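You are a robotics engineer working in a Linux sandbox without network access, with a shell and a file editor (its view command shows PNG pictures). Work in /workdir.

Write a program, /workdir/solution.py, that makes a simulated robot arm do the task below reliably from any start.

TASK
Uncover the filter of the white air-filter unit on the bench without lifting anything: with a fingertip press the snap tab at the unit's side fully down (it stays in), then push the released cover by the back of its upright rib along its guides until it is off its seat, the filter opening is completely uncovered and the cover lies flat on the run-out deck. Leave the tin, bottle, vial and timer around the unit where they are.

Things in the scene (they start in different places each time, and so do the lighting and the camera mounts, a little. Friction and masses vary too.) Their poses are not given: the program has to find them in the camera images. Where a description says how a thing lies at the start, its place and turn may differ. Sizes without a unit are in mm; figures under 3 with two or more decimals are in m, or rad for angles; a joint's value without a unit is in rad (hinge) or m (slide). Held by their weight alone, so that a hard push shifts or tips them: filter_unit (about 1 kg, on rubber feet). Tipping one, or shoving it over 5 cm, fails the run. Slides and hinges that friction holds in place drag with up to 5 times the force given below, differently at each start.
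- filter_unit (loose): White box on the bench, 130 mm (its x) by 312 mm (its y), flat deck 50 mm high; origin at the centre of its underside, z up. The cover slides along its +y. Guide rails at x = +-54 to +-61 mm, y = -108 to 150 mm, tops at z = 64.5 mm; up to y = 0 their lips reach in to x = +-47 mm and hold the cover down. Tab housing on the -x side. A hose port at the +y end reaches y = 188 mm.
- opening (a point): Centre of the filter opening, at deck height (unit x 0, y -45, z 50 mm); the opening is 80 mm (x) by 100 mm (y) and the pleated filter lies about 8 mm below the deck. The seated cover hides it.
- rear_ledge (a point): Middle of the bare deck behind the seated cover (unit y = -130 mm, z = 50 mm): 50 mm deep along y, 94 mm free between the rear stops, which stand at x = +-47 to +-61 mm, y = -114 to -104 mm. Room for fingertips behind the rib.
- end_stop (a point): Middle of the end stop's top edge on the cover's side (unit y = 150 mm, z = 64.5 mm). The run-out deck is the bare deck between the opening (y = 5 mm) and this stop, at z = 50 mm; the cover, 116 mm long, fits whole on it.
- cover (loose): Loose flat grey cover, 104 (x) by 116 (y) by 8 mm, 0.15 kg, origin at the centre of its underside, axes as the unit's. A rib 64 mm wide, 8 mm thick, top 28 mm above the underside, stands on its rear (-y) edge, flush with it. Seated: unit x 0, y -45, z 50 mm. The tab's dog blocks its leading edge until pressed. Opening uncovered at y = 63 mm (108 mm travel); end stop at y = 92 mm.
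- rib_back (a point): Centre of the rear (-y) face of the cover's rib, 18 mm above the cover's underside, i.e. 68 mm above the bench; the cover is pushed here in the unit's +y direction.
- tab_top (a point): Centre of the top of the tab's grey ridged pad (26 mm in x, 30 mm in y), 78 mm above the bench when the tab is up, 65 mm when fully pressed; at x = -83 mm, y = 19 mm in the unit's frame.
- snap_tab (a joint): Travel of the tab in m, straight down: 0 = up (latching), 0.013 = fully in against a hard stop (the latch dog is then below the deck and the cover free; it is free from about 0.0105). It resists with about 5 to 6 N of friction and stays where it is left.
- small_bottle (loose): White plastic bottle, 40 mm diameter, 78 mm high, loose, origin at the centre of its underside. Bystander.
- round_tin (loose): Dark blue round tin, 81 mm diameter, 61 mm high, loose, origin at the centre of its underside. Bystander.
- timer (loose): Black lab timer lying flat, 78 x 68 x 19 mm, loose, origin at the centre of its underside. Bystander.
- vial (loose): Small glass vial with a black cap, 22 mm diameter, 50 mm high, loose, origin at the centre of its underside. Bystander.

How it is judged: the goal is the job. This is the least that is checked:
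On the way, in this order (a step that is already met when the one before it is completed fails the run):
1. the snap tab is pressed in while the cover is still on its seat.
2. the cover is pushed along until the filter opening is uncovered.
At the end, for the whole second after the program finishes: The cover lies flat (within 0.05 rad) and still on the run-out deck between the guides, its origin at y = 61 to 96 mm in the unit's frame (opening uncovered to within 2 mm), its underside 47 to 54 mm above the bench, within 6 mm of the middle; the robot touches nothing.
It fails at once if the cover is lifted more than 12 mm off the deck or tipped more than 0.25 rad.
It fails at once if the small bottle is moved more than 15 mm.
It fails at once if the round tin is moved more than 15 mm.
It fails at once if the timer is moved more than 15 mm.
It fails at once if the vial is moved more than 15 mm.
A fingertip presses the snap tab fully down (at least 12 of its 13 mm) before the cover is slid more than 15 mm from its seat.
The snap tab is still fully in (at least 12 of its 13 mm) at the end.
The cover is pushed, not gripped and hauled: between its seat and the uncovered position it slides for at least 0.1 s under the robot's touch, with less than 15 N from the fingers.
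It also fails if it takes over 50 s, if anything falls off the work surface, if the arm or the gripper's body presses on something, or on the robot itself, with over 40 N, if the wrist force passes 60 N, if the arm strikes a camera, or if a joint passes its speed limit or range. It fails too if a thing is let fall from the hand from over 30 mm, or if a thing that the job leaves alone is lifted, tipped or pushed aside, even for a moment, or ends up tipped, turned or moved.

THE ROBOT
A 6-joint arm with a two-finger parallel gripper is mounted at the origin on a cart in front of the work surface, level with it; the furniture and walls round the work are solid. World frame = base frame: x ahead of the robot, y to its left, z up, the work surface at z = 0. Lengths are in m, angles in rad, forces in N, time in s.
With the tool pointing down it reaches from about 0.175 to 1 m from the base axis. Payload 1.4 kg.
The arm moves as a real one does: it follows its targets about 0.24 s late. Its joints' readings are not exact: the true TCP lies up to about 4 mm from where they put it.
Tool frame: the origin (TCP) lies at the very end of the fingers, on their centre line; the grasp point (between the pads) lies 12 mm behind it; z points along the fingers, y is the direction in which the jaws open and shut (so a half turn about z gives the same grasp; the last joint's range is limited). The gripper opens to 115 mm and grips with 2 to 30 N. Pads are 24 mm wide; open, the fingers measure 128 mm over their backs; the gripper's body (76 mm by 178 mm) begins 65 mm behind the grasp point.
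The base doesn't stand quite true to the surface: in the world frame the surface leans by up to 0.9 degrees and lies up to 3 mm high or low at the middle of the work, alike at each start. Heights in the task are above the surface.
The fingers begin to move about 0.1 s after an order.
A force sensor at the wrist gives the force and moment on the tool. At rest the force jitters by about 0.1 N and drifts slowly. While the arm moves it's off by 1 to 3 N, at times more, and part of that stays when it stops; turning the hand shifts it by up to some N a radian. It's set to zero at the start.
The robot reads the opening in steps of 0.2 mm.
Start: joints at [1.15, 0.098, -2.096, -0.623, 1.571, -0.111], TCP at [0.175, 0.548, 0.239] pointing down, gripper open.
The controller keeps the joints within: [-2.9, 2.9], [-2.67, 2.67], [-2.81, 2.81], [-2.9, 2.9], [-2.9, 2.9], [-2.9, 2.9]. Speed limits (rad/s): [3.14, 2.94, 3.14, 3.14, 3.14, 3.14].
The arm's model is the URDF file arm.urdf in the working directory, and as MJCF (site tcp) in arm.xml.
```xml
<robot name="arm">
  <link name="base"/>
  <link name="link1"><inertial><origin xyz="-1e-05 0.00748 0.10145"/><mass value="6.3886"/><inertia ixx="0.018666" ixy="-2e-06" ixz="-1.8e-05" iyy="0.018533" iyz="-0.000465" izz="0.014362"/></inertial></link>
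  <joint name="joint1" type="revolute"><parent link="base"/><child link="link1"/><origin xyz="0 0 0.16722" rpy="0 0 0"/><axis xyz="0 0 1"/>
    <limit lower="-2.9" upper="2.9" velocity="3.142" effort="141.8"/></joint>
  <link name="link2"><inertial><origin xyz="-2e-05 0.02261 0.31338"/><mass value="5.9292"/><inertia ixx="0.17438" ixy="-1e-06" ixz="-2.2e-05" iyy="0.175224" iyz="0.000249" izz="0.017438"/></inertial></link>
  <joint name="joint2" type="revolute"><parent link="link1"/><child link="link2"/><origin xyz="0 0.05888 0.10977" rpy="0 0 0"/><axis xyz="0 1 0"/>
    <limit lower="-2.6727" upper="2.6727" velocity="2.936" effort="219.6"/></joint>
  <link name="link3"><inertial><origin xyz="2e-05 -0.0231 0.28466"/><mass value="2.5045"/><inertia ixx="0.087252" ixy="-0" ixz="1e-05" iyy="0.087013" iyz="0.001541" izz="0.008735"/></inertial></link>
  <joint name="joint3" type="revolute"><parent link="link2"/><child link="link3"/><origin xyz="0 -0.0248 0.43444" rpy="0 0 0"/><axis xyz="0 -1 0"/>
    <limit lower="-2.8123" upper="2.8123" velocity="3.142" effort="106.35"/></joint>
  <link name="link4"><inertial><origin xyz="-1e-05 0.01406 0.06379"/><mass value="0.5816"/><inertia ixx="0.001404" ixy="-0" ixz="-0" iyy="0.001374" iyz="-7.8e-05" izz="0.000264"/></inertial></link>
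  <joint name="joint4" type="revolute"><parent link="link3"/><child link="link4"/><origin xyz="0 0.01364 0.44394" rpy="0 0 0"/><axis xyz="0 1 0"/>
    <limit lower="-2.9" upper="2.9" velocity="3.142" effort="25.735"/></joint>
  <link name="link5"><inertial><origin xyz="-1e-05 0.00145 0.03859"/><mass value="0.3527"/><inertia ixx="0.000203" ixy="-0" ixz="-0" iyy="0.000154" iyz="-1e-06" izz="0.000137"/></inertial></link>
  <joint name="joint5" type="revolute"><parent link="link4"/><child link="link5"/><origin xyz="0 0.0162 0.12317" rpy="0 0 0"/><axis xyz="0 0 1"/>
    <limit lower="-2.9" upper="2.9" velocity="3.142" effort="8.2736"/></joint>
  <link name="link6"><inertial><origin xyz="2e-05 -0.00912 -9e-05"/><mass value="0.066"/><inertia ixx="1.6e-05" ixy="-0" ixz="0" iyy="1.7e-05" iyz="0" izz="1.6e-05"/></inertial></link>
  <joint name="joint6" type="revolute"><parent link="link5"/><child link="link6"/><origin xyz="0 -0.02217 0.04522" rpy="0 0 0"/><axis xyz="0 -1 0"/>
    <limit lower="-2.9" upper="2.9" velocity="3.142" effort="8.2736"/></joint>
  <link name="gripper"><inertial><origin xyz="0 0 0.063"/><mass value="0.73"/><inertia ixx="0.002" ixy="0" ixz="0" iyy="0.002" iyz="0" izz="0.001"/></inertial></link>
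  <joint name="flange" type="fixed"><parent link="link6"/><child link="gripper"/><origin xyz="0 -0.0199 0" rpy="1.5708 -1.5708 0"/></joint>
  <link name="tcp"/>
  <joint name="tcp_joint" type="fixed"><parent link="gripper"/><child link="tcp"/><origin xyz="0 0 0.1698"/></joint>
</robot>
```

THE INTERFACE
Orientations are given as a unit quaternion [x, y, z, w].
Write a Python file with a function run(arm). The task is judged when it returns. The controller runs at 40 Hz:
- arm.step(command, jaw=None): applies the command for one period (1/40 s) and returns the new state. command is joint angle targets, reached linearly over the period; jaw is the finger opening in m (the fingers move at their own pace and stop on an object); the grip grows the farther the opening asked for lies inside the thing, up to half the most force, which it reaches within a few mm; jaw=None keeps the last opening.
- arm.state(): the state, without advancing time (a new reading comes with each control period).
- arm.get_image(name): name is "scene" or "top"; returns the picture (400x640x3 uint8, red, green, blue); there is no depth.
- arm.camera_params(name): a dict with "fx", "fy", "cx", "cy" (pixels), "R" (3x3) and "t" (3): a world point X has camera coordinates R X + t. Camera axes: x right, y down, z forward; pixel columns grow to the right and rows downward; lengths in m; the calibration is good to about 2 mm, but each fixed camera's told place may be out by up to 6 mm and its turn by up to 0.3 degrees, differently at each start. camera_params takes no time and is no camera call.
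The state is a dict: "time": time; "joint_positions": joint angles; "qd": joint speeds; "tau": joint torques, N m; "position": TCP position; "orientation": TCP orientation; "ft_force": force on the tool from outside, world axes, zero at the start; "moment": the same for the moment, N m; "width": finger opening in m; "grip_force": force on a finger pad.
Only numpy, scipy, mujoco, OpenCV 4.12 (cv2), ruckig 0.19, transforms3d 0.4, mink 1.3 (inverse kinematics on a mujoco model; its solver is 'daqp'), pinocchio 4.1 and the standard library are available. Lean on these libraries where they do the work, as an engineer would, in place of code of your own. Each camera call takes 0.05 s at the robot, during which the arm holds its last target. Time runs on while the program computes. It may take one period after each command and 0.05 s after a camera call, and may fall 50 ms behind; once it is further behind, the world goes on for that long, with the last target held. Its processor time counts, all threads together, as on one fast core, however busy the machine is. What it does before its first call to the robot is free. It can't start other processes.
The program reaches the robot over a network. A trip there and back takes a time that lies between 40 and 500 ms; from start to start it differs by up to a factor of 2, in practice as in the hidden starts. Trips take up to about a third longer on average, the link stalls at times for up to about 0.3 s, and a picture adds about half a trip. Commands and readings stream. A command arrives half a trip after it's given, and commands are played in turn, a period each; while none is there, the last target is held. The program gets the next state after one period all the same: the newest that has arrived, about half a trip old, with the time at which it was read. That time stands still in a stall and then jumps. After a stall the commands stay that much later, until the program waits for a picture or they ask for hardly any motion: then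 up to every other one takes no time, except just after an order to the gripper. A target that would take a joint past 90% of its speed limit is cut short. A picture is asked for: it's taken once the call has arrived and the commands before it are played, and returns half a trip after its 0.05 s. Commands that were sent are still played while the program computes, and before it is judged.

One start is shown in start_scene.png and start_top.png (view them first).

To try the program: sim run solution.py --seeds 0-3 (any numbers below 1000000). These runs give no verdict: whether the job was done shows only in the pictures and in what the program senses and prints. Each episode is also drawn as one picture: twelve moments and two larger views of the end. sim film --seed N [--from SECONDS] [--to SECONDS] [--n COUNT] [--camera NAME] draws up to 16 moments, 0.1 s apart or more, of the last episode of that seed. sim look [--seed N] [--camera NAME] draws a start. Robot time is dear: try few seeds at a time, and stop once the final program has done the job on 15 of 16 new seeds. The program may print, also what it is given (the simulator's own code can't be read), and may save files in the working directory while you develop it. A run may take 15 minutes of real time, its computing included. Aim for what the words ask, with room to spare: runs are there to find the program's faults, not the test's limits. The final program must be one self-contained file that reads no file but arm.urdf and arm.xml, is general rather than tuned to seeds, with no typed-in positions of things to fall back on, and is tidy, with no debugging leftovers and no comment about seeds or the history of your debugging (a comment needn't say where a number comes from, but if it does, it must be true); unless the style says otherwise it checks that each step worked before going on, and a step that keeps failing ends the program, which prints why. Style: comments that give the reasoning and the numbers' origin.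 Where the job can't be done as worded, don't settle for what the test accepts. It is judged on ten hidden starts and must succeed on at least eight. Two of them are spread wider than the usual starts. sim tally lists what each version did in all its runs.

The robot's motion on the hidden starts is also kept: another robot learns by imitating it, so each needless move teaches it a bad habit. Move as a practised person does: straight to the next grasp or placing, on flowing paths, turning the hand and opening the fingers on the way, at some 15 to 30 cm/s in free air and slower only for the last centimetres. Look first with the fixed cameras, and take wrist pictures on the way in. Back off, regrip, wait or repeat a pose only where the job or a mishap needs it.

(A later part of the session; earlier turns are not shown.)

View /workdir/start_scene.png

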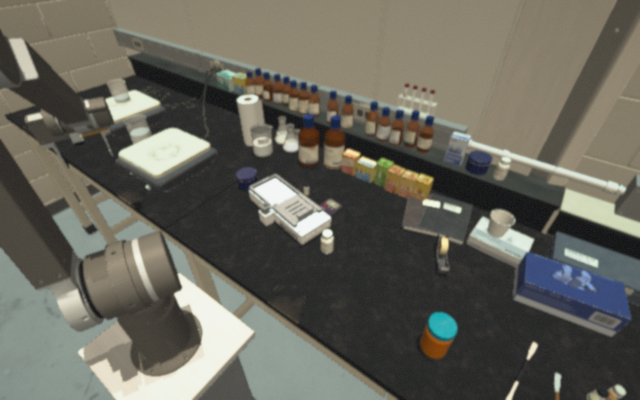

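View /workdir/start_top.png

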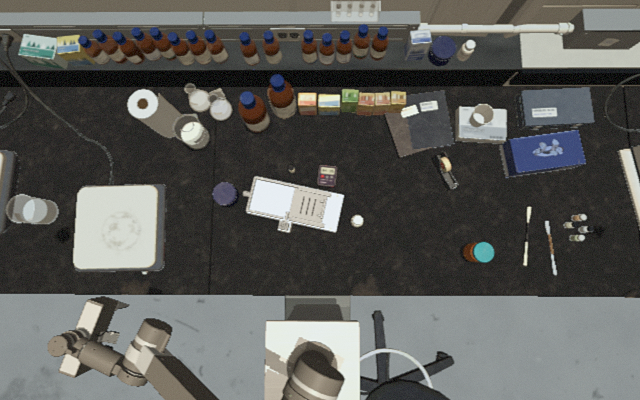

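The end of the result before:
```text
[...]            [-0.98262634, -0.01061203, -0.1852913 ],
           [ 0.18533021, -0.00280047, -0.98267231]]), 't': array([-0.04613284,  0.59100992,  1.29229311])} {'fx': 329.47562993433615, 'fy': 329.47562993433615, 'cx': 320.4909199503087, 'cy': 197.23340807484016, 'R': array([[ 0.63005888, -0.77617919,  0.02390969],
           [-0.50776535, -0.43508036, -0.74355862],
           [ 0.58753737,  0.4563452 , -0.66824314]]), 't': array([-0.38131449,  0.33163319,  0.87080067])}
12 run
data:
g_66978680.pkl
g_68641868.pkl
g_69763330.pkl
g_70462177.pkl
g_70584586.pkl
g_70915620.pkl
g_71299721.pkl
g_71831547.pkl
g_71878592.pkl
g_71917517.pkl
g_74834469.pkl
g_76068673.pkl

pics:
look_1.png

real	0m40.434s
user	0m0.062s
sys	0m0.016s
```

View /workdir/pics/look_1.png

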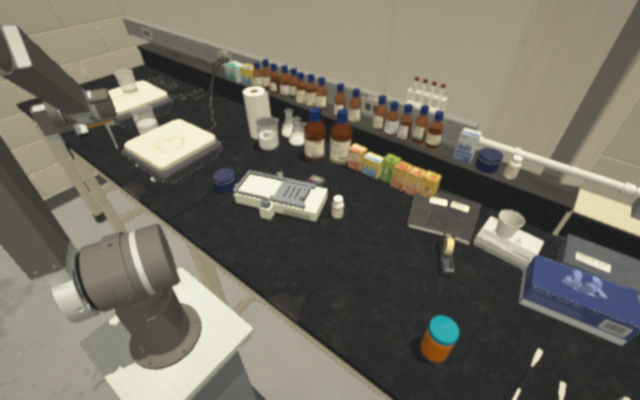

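```bash
cd /workdir; cd data; i=0; for n in 70915620 70462177 66978680 71917517 71878592 71299721 76068673 69763330 71831547 70584586 74834469 68641868; do mv g_$n.pkl s$i.pkl; i=$((i+1)); done; cd ..; python -c "
import cv2,pickle,numpy as np
D=[pickle.load(open('data/s%d.pkl'%i,'rb')) for i in range(12)]
for n,sl in (('top',np.s_[120:290,190:410]),('scene',np.s_[125:295,190:410])):
  T=[cv2.resize(d[n][sl][...,::-1],None,fx=2.2,fy=2.2,interpolation=cv2.INTER_CUBIC) for d in D]
  cv2.imwrite('z_%s.png'%n,np.vstack([np.hstack(T[i:i+4]) for i in (0,4,8)]))
for d in D:
  print([(-d[n]['R'].T@d[n]['t']).round(3) for n in ('top_p','scene_p')])
"; ls -R pics
```

View /workdir/z_top.png

View /workdir/z_scene.png

```text
[array([ 0.364, -0.022,  1.386]), array([-0.09 , -0.573,  0.817])]
[array([ 0.364, -0.033,  1.382]), array([-0.074, -0.554,  0.82 ])]
[array([ 0.35 , -0.041,  1.411]), array([-0.095, -0.573,  0.825])]
[array([ 0.365, -0.041,  1.406]), array([-0.085, -0.561,  0.83 ])]
[array([ 0.366, -0.035,  1.379]), array([-0.079, -0.551,  0.841])]
[array([ 0.341, -0.035,  1.408]), array([-0.083, -0.545,  0.818])]
[array([ 0.348, -0.053,  1.409]), array([-0.073, -0.545,  0.842])]
[array([ 0.366, -0.024,  1.379]), array([-0.104, -0.566,  0.814])]
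[array([ 0.339, -0.028,  1.4  ]), array([-0.105, -0.553,  0.837])]
[array([ 0.338, -0.039,  1.406]), array([-0.094, -0.541,  0.817])]
[array([ 0.353, -0.038,  1.412]), array([-0.103, -0.552,  0.816])]
[array([ 0.342, -0.036,  1.38 ]), array([-0.103, -0.549,  0.838])]
pics:
look_1.png
```

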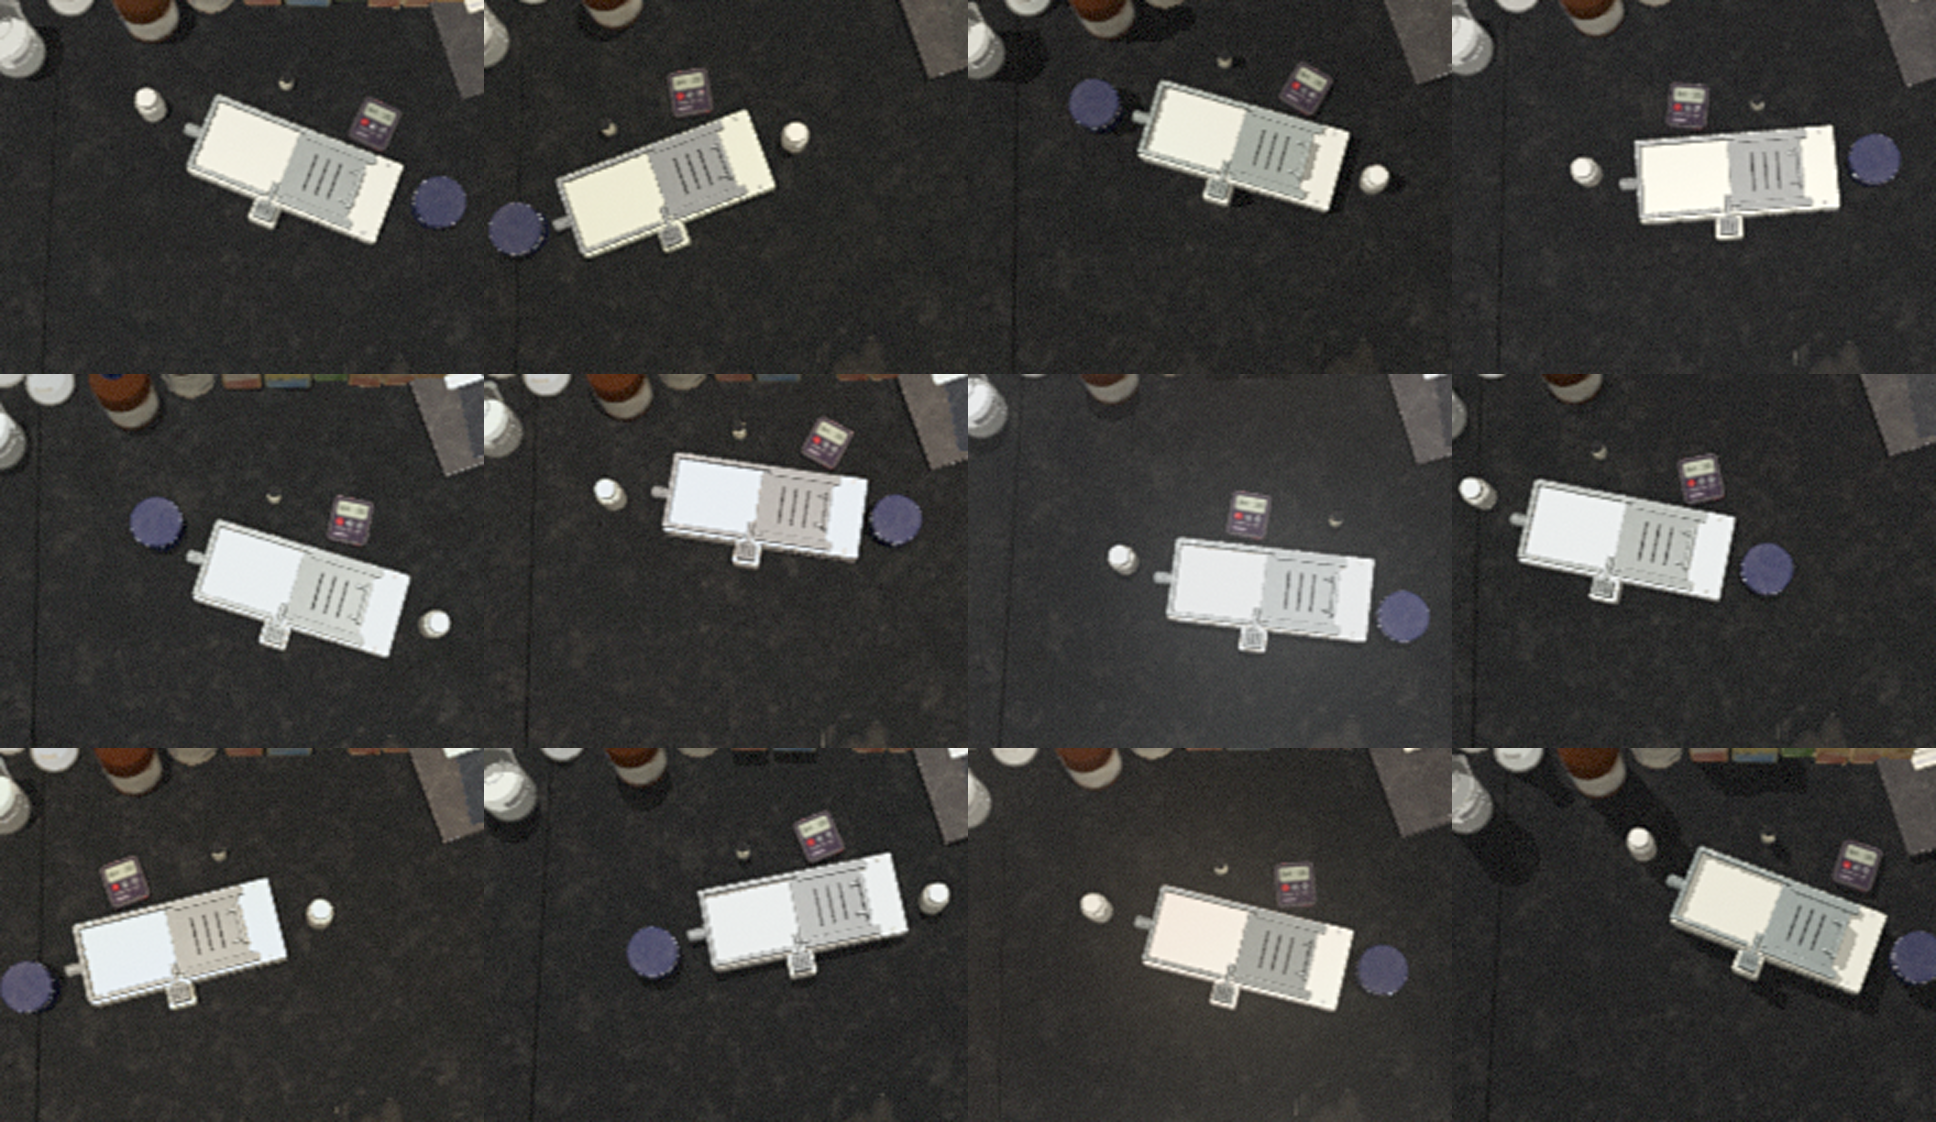

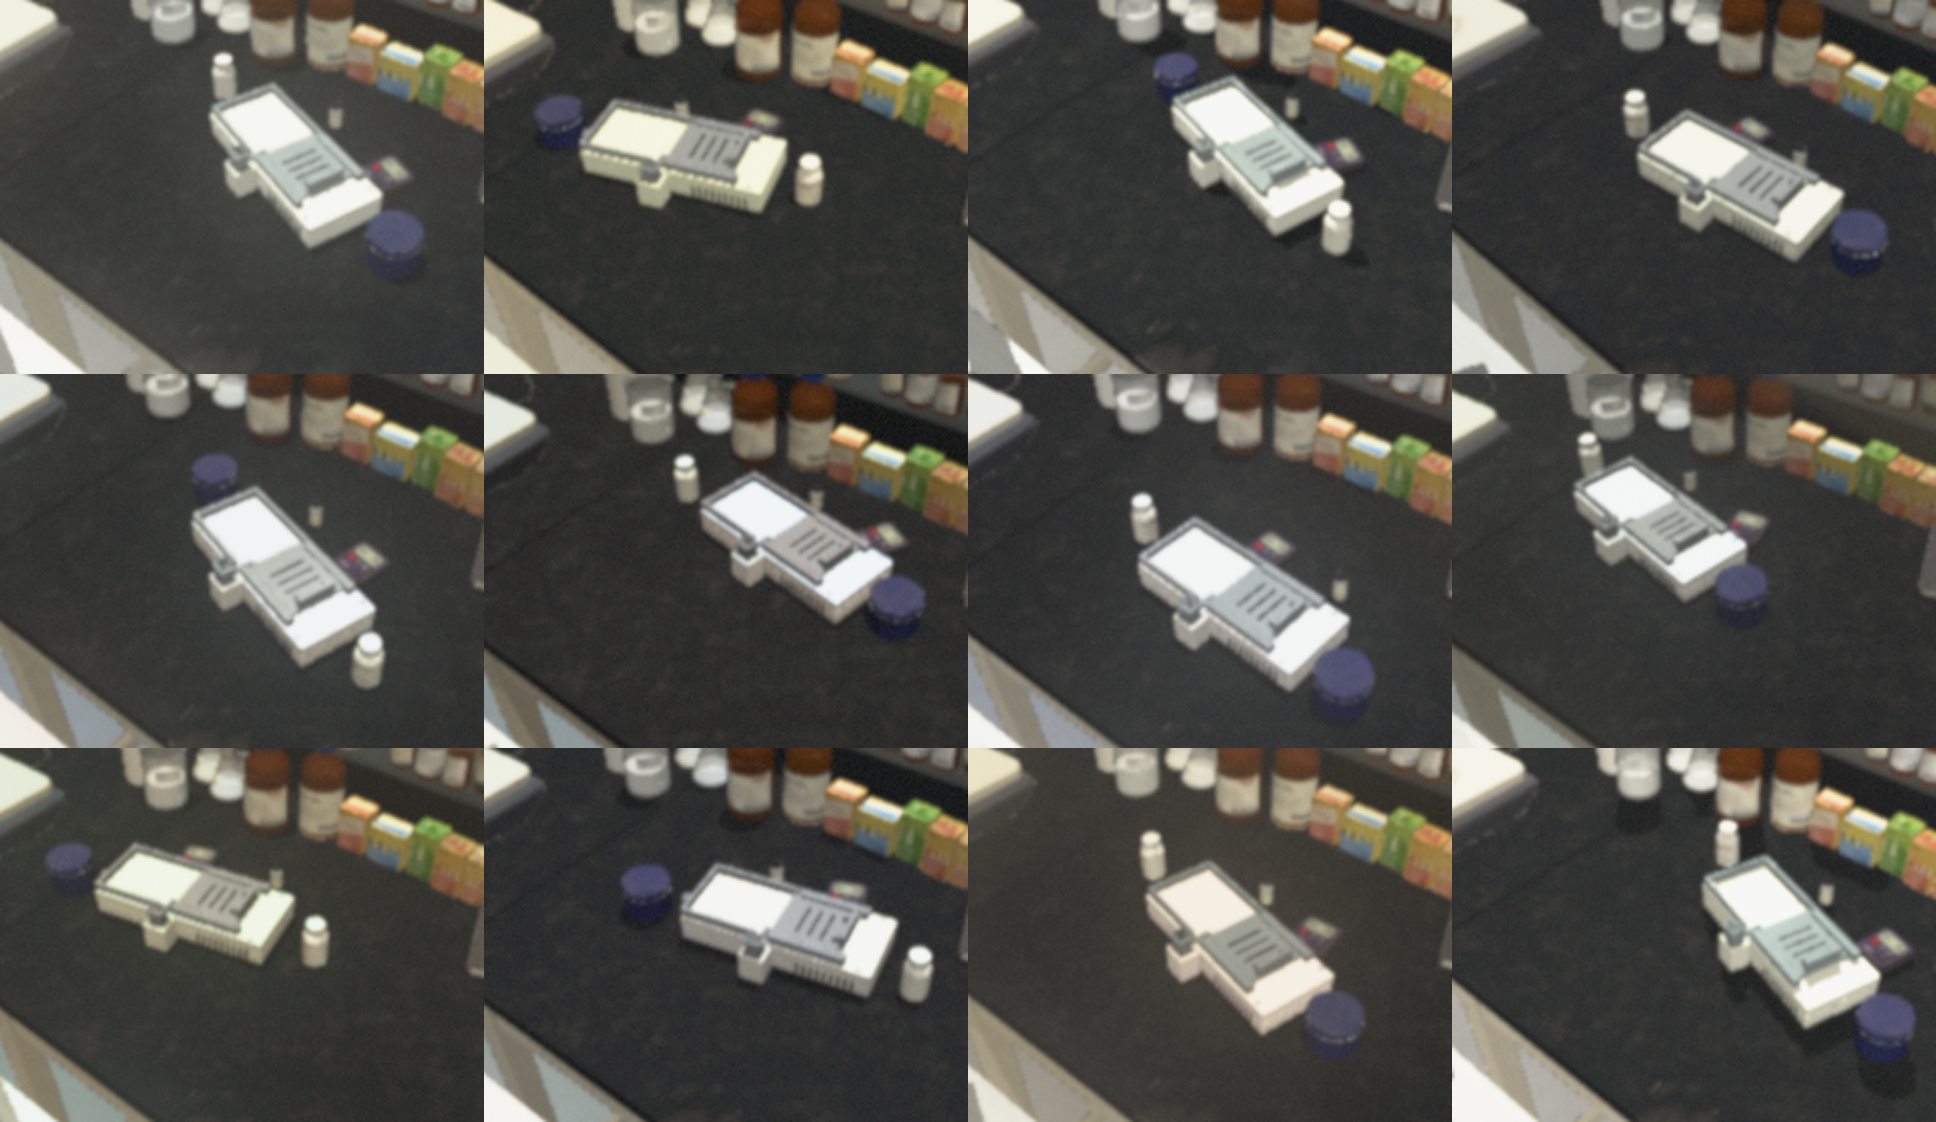

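```bash
cd /workdir; cat > vis.py <<'E'
import cv2, numpy as np
cv2.setNumThreads(1)
MM=1e-3
WHITE,GREY,DARK=0,1,2
def unit_boxes(cover_y=-45., tab=0.):
    c=cover_y
    b=[(GREY,-10,10,156,188,15,35),
       (WHITE,-65,65,-156,156,2,50),
       (WHITE,-102,-65,-2,40,2,50),
       (GREY,-52,52,c-58,c+58,50,58)]
    b+=[(DARK,-30,30,c+d-1.5,c+d+1.5,58,58) for d in (-20,0,20)]
    b+=[(GREY,54,61,-108,150,50,64.5),(GREY,47,61,-114,0,58,64.5),(GREY,-61,61,150,156,50,64.5),
        (GREY,-61,-54,30,150,50,64.5),(GREY,-32,32,c-58,c-50,58,78),(GREY,-61,-54,-108,8,50,64.5),(GREY,-61,-47,-114,0,58,64.5),
        (GREY,-96,-70,4,34,70-tab,78-tab)]
    return b
def rotz(a):
    c,s=np.cos(a),np.sin(a); return np.array([[c,-s,0],[s,c,0],[0,0,1.]])
def project(cam,X):
    p=np.asarray(X)@cam['R'].T+cam['t']
    return p[...,:2]/p[...,2:]*[cam['fx'],cam['fy']]+[cam['cx'],cam['cy']]
def to_world(pose,P):
    return np.asarray(P)@rotz(pose[3]).T+pose[:3]
def faces(boxes,eye):
    Q=[];L=[]
    for m,*e in boxes:
        x0,x1,y0,y1,z0,z1=np.array(e)*MM
        if z1>z0:
            if not x0<eye[0]<x1:
                x=x0 if eye[0]<x0 else x1
                Q.append([(x,y0,z0),(x,y1,z0),(x,y1,z1),(x,y0,z1)]);L.append(1+3*m+1)
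            if not y0<eye[1]<y1:
                y=y0 if eye[1]<y0 else y1
                Q.append([(x0,y,z0),(x1,y,z0),(x1,y,z1),(x0,y,z1)]);L.append(1+3*m+2)
        Q.append([(x0,y0,z1),(x1,y0,z1),(x1,y1,z1),(x0,y1,z1)]);L.append(1+3*m)
    return np.array(Q),L
def coverage(cam,pose,boxes,org,size,S=3,blur=0.8):
    eye=rotz(pose[3]).T@(-cam['R'].T@cam['t']-pose[:3])
    Q,L=faces(boxes,eye)
    uv=(project(cam,to_world(pose,Q))-org+.5)*S-.5
    lab=np.zeros((size[1]*S,size[0]*S),np.uint8)
    for q,l in zip(np.round(uv*16).astype(np.int32),L): cv2.fillConvexPoly(lab,q,l,shift=4)
    return np.stack([cv2.GaussianBlur(cv2.resize(cv2.compare(lab,k,cv2.CMP_EQ),size,interpolation=cv2.INTER_AREA).astype(np.float32)/255,(0,0),blur) for k in range(8)],-1)
def coarse(gray,cam):
    res=.005
    xs=np.arange(.1,1.,res);ys=np.arange(-.6,.6,res)
    X,Y=np.meshgrid(xs,ys)
    uv=project(cam,np.stack([X,Y,np.full_like(X,.055)],-1)).astype(np.float32)
    plan=cv2.remap(gray,uv,None,cv2.INTER_LINEAR)
    n=41;best=(-1,)
    for yaw in np.radians(np.arange(-180,180,6)):
        T=np.zeros((2*n+1,)*2,np.float32)
        for m,x0,x1,y0,y1,_,_ in unit_boxes():
            q=np.array([(x0,y0),(x1,y0),(x1,y1),(x0,y1)])*MM@rotz(yaw)[:2,:2].T/res+n
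            cv2.fillConvexPoly(T,np.round(q*16).astype(np.int32),(1,.7,.4)[m],shift=4)
        _,s,_,(i,j)=cv2.minMaxLoc(cv2.matchTemplate(plan,T,cv2.TM_CCOEFF_NORMED))
        if s>best[0]:best=(s,np.array([xs[i+n],ys[j+n],0,yaw]))
    return best
def refine(gray,cam,pose,blur=.8,it=10):
    pose=pose.copy();boxes=unit_boxes()
    c=project(cam,to_world(pose,[(x,y,z) for x in(-.105,.065) for y in(-.156,.188) for z in(0,.08)]))
    org=np.maximum(c.min(0).astype(int)-8,0);end=np.minimum(c.max(0).astype(int)+8,gray.shape[::-1]);size=tuple(int(v) for v in end-org)
    I=gray[org[1]:end[1],org[0]:end[0]]
    for k in range(it):
        extra=2. if k<3 else 0
        C=coverage(cam,pose,boxes,org,size,blur=np.hypot(blur,extra))
        J=cv2.GaussianBlur(I,(0,0),extra) if extra else I
        m=C[...,0]<.998
        A=C[m];y=J[m];w=np.ones(len(y))
        for _ in range(2):
            a=np.linalg.solve((A.T*w)@A+1e-2*np.eye(8),(A.T*w)@y+1e-2*y.mean());r=y-A@a;w=1/(1+(r/25)**2)
        M=(C@a).astype(np.float32);gv,gu=np.gradient(M)
        v,u=np.nonzero(m)
        d=np.stack([(u+org[0]-cam['cx'])/cam['fx'],(v+org[1]-cam['cy'])/cam['fy'],np.ones(len(u))],-1)@cam['R']
        eye=-cam['R'].T@cam['t'];P=eye+d*((pose[2]+.05-eye[2])/d[:,2:])
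        p0=project(cam,P);g=np.stack([gu[m],gv[m]],-1)
        Jc=np.stack([-((project(cam,P+1e-4*e)-p0)*g).sum(1)/1e-4 for e in (np.array([1,0,0]),np.array([0,1,0]),np.cross([0,0,1],P-pose[:3]))],-1)
        dp=np.linalg.solve((Jc.T*w)@Jc,(Jc.T*w)@r)
        pose[[0,1,3]]+=dp
    return pose,np.corrcoef(y,A@a)[0,1],I,M,dp,a
E
cat > t1.py <<'E'
from vis import *;import pickle,time
T=[];R={'top':[],'scene':[]}
for i in range(12):
    d=pickle.load(open('data/s%d.pkl'%i,'rb'));G={n:cv2.cvtColor(d[n],cv2.COLOR_RGB2GRAY).astype(np.float32) for n in('top','scene')}
    t=time.process_time();s,p=coarse(G['top'],d['top_p']);t1=time.process_time()
    a=refine(G['top'],d['top_p'],p,.6);b=refine(G['scene'],d['scene_p'],a[0],1.)
    print(i,round(s,2),(a[0]*[1e3,1e3,1,57.3]).round(1),((b[0]-a[0])*[1e3,1e3,1,57.3]).round(1),round(a[1],3),round(b[1],3),round(t1-t,2),round(time.process_time()-t1,2),abs(b[4]).max().round(4))
    if i<3:T.append(np.hstack([cv2.resize(x,(480,360),interpolation=cv2.INTER_CUBIC) for x in(a[2],a[3],b[2],b[3])]))
    Y,X=np.meshgrid(np.arange(200,-180,-.25),np.arange(90,-120,-.25))
    for n,q in(('top',a),('scene',b)):
        R[n].append(cv2.remap(G[n],project(d[n+'_p'],to_world(q[0],np.stack([X,Y,X*0+58],-1)*MM)).astype(np.float32),None,cv2.INTER_CUBIC))
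cv2.imwrite('z.png',np.vstack(T).clip(0,255));cv2.imwrite('z2.png',np.vstack([np.mean(R[n],0) for n in R]).clip(0,255))
E
OMP_NUM_THREADS=1 python t1.py
```

View /workdir/z.png

View /workdir/z2.png

```text
0 0.93 [603.1 -36.2   0.  -21.3] [-0.1  2.9  0.   0.5] 0.965 0.944 0.16 0.25 0.0007
1 0.92 [548.8 123.    0.   19.6] [ 9.1 -3.6  0.   0.7] 0.967 0.945 0.16 0.24 0.0004
2 0.93 [626.1 -19.8   0.  -17.8] [-5.   6.9  0.   0.5] 0.95 0.913 0.15 0.22 0.0003
3 0.94 [574.2 -32.9   0.    3.7] [1.8 7.2 0.  0.6] 0.961 0.949 0.15 0.22 0.0005
4 0.93 [533.6 -66.3   0.  -18.5] [4.3 1.9 0.  0.8] 0.976 0.939 0.16 0.25 0.0004
5 0.92 [654.4 -31.9   0.   -9.5] [5.4 4.3 0.  1. ] 0.967 0.941 0.14 0.22 0.0001
6 0.94 [505.2 -72.4   0.   -5.3] [5.4 8.5 0.  0.4] 0.965 0.95 0.16 0.26 0.0002
7 0.95 [586.9 113.8   0.  -11.8] [-3.1  1.   0.   0.1] 0.967 0.939 0.15 0.22 0.0002
8 0.94 [560.7 122.8   0.   12.6] [9.1 4.2 0.  0.8] 0.965 0.94 0.15 0.2 0.0005
9 0.94 [603.8 -70.    0.   12. ] [-3.6  5.4  0.   0.7] 0.967 0.942 0.14 0.27 0.0002
10 0.93 [536.9 -44.6   0.  -15.3] [8.7 5.9 0.  0.2] 0.971 0.939 0.15 0.22 0.0004
11 0.92 [599.2 -95.7   0.  -20.4] [2.9 0.8 0.  0.5] 0.959 0.948 0.16 0.25 0.0003
[ WARN:0@11.229] global loadsave.cpp:1063 imwrite_ Unsupported depth image for selected encoder is fallbacked to CV_8U.
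```

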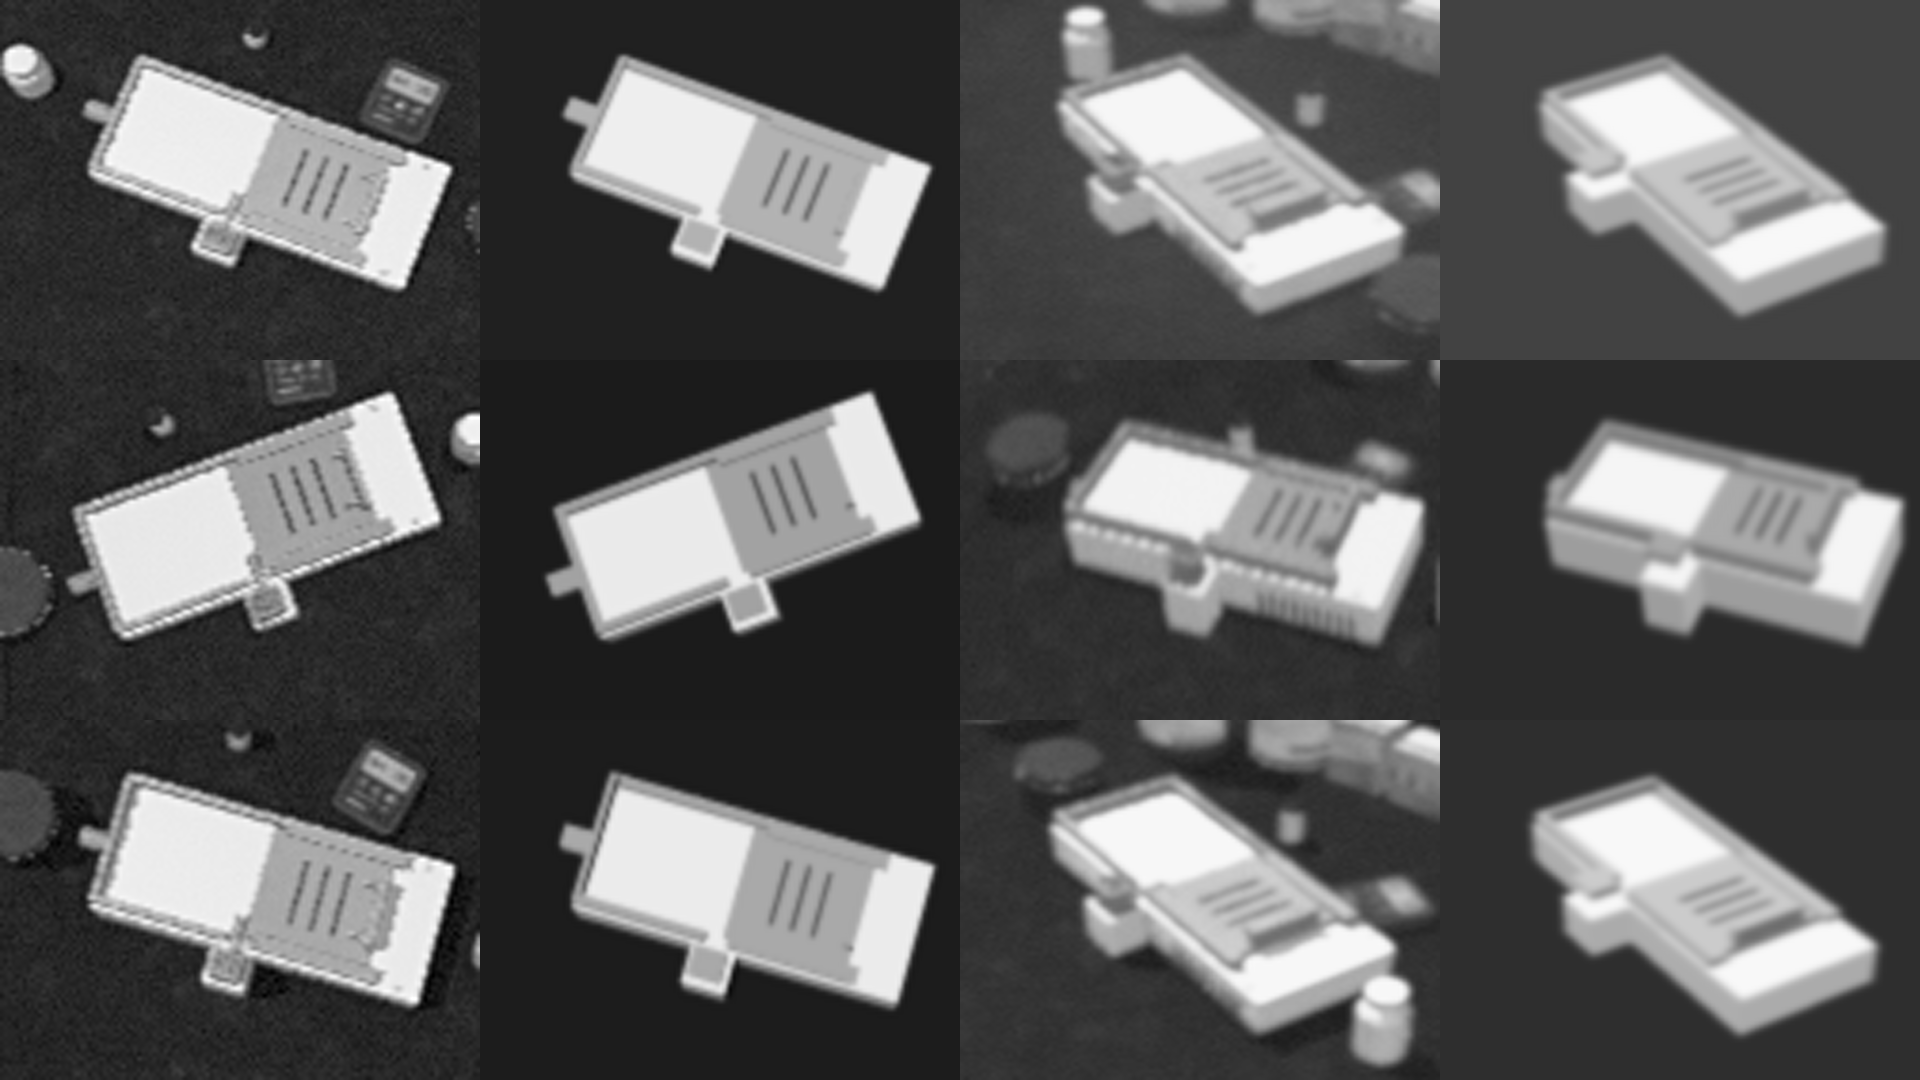

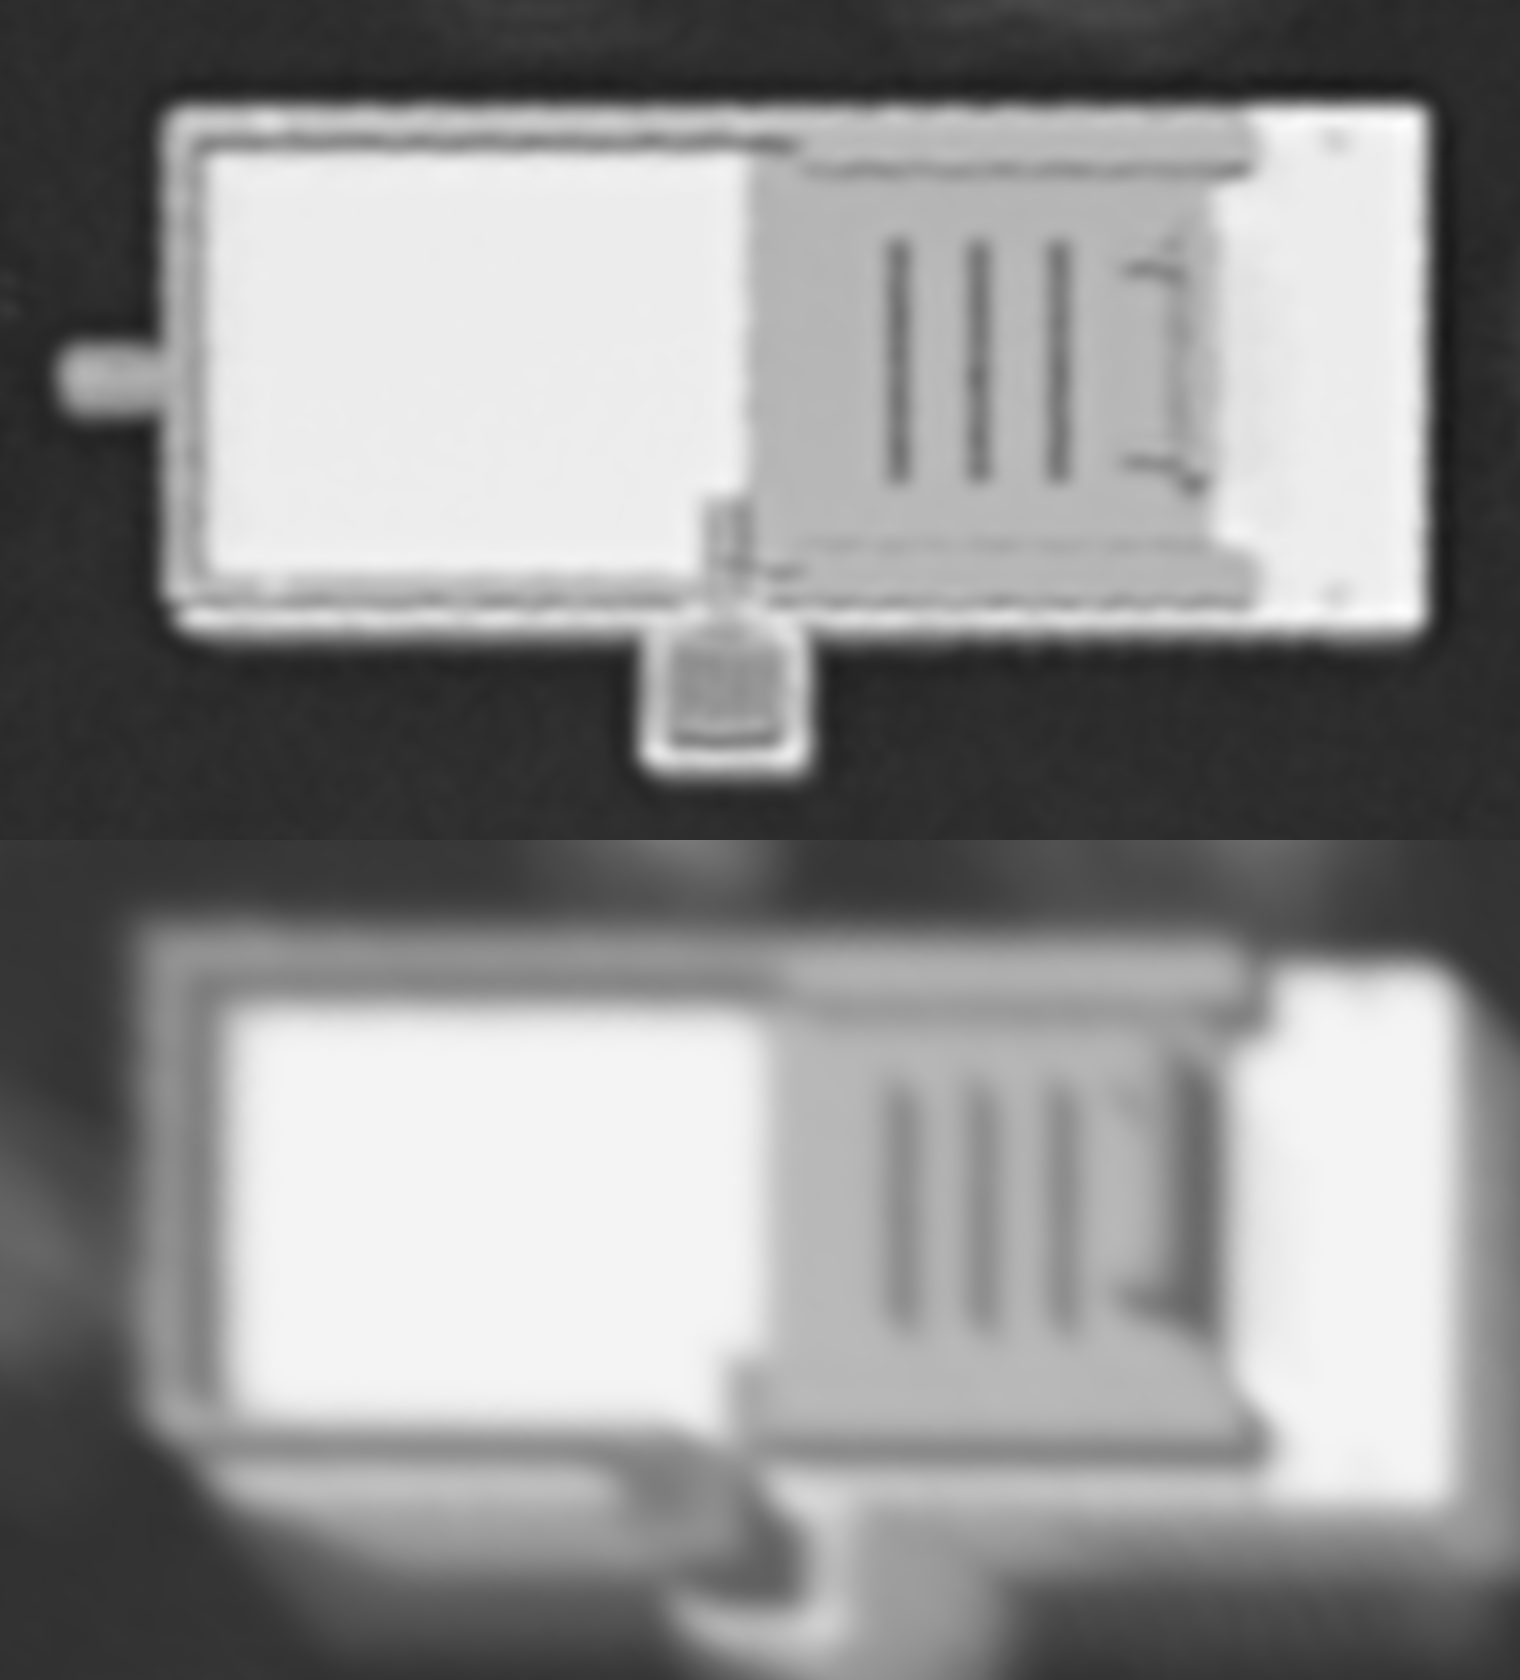

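```bash
cd /workdir; cat > exp1.py <<'E'
import numpy as np, mujoco, pickle
from scipy.spatial.transform import Rotation as Rot
E
cat vis.py >> exp1.py; cat >> exp1.py <<'E'
m=mujoco.MjModel.from_xml_path('arm.xml');dd=mujoco.MjData(m)
def fk(q):
    dd.qpos[:]=q;mujoco.mj_kinematics(m,dd);mujoco.mj_comPos(m,dd);return dd.site_xpos[0].copy(),dd.site_xmat[0].reshape(3,3).copy()
def ik(q,p,yaw):
    R=rotz(yaw)@np.diag([1,-1,-1.]);q=q.copy();J=np.zeros((6,6))
    for _ in range(3):
        a,b=fk(q);mujoco.mj_jacSite(m,dd,J[:3],J[3:],0)
        q+=np.linalg.solve(J,np.r_[p-a,Rot.from_matrix(R@b.T).as_rotvec()])
    return q
def run(arm):
    log=[];imgs=[]
    G={n:cv2.cvtColor(arm.get_image(n),cv2.COLOR_RGB2GRAY).astype(np.float32) for n in('top','scene')}
    C={n:arm.camera_params(n) for n in G}
    s,p=coarse(G['top'],C['top']);a=refine(G['top'],C['top'],p,.6)[0];b=refine(G['scene'],C['scene'],a,1.)[0]
    pose=.65*a+.35*b;print(a,b)
    U=lambda *x:to_world(pose,np.array(x)*MM)
    st={'q':arm.state()['joint_positions']};p0,R0=fk(st['q']);y0=np.arctan2(R0[1,0],R0[0,0])
    def step(p,yaw=pose[3]):
        st['q']=ik(st['q'],p,yaw);s=arm.step(st['q'],0.);st['p']=p.copy();log.append((p.copy(),s));return s
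    def bez(P,T,ya=None):
        n=int(T*40)
        for i in range(1,n+1):
            u=i/n;u=u**3*(10-15*u+6*u*u);Q=np.array(P)
            while len(Q)>1:Q=Q[:-1]*(1-u)+Q[1:]*u
            step(Q[0],pose[3] if ya is None else ya+(pose[3]-ya)*u)
    def snap():
        imgs.append({n:arm.get_image(n) for n in G})
    try:
        bez([p0,U(-83,19,220),U(-83,19,95)],3.5,y0)
        for _ in range(10):s=step(st['p'])
        base=None;zc=None
        for i in range(400):
            s=step(st['p']-[0,0,(.012 if zc is None or st['p'][2]>zc-.012 else .003)/40])
            f=s['ft_force'][2]
            if i<=20:base=f
            if zc is None and f-base>3:zc=s['position'][2];print('contact',zc)
            if f-base>32 or (zc and s['position'][2]<zc-.0135 and f-base>20) or st['p'][2]<.052:break
        for _ in range(15):s=step(st['p'])
        print(s['position'],st['p'],s['ft_force'])
        pose[2]=zc-.078
        bez([st['p'],U(-83,19,135),U(0,-130,150),U(0,-130,60)],2.)
        bez([st['p'],U(0,10,60)],2.2)
        for _ in range(10):s=step(st['p'])
        snap()
        bez([st['p'],U(0,0,65),U(0,0,130)],.8)
        for _ in range(10):s=step(st['p'])
        snap()
    finally:
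        pickle.dump((log,imgs,pose,C,a,b),open('data/exp1_%d.pkl'%(a[0]*1e3),'wb'))
E
sim run exp1.py --seeds 0 --film; ls data pics; python -c "import matplotlib; print(1)"
```

```text
seed 0: ran (15.67 s, 0.09 s of it while the program computed)
  peaks (forces smoothed over 0.04 s; joint_speed as a share of its limit): {'wrist_N': 51.64, 'joint_speed': 0.3}
  printed:
    [ 0.60312736 -0.03623727  0.         -0.37087947] [ 0.60301816 -0.03333105  0.         -0.36220356]
    contact 0.08017075007458542
    [0.53347118 0.01225849 0.06726635] [0.53247387 0.012356   0.064175  ] [-27.08355876   1.81918375  42.52722747]
seed 0 drawn, picture: /workdir/pics/film_13_0.png
1 run
data:
exp1_603.pkl
s0.pkl
s1.pkl
s10.pkl
s11.pkl
s2.pkl
s3.pkl
s4.pkl
s5.pkl
s6.pkl
s7.pkl
s8.pkl
s9.pkl

pics:
film_13_0.png
look_1.png
Traceback (most recent call last):
  File "<string>", line 1, in <module>
    import matplotlib; print(1)
    ^^^^^^^^^^^^^^^^^
ModuleNotFoundError: No module named 'matplotlib'
```

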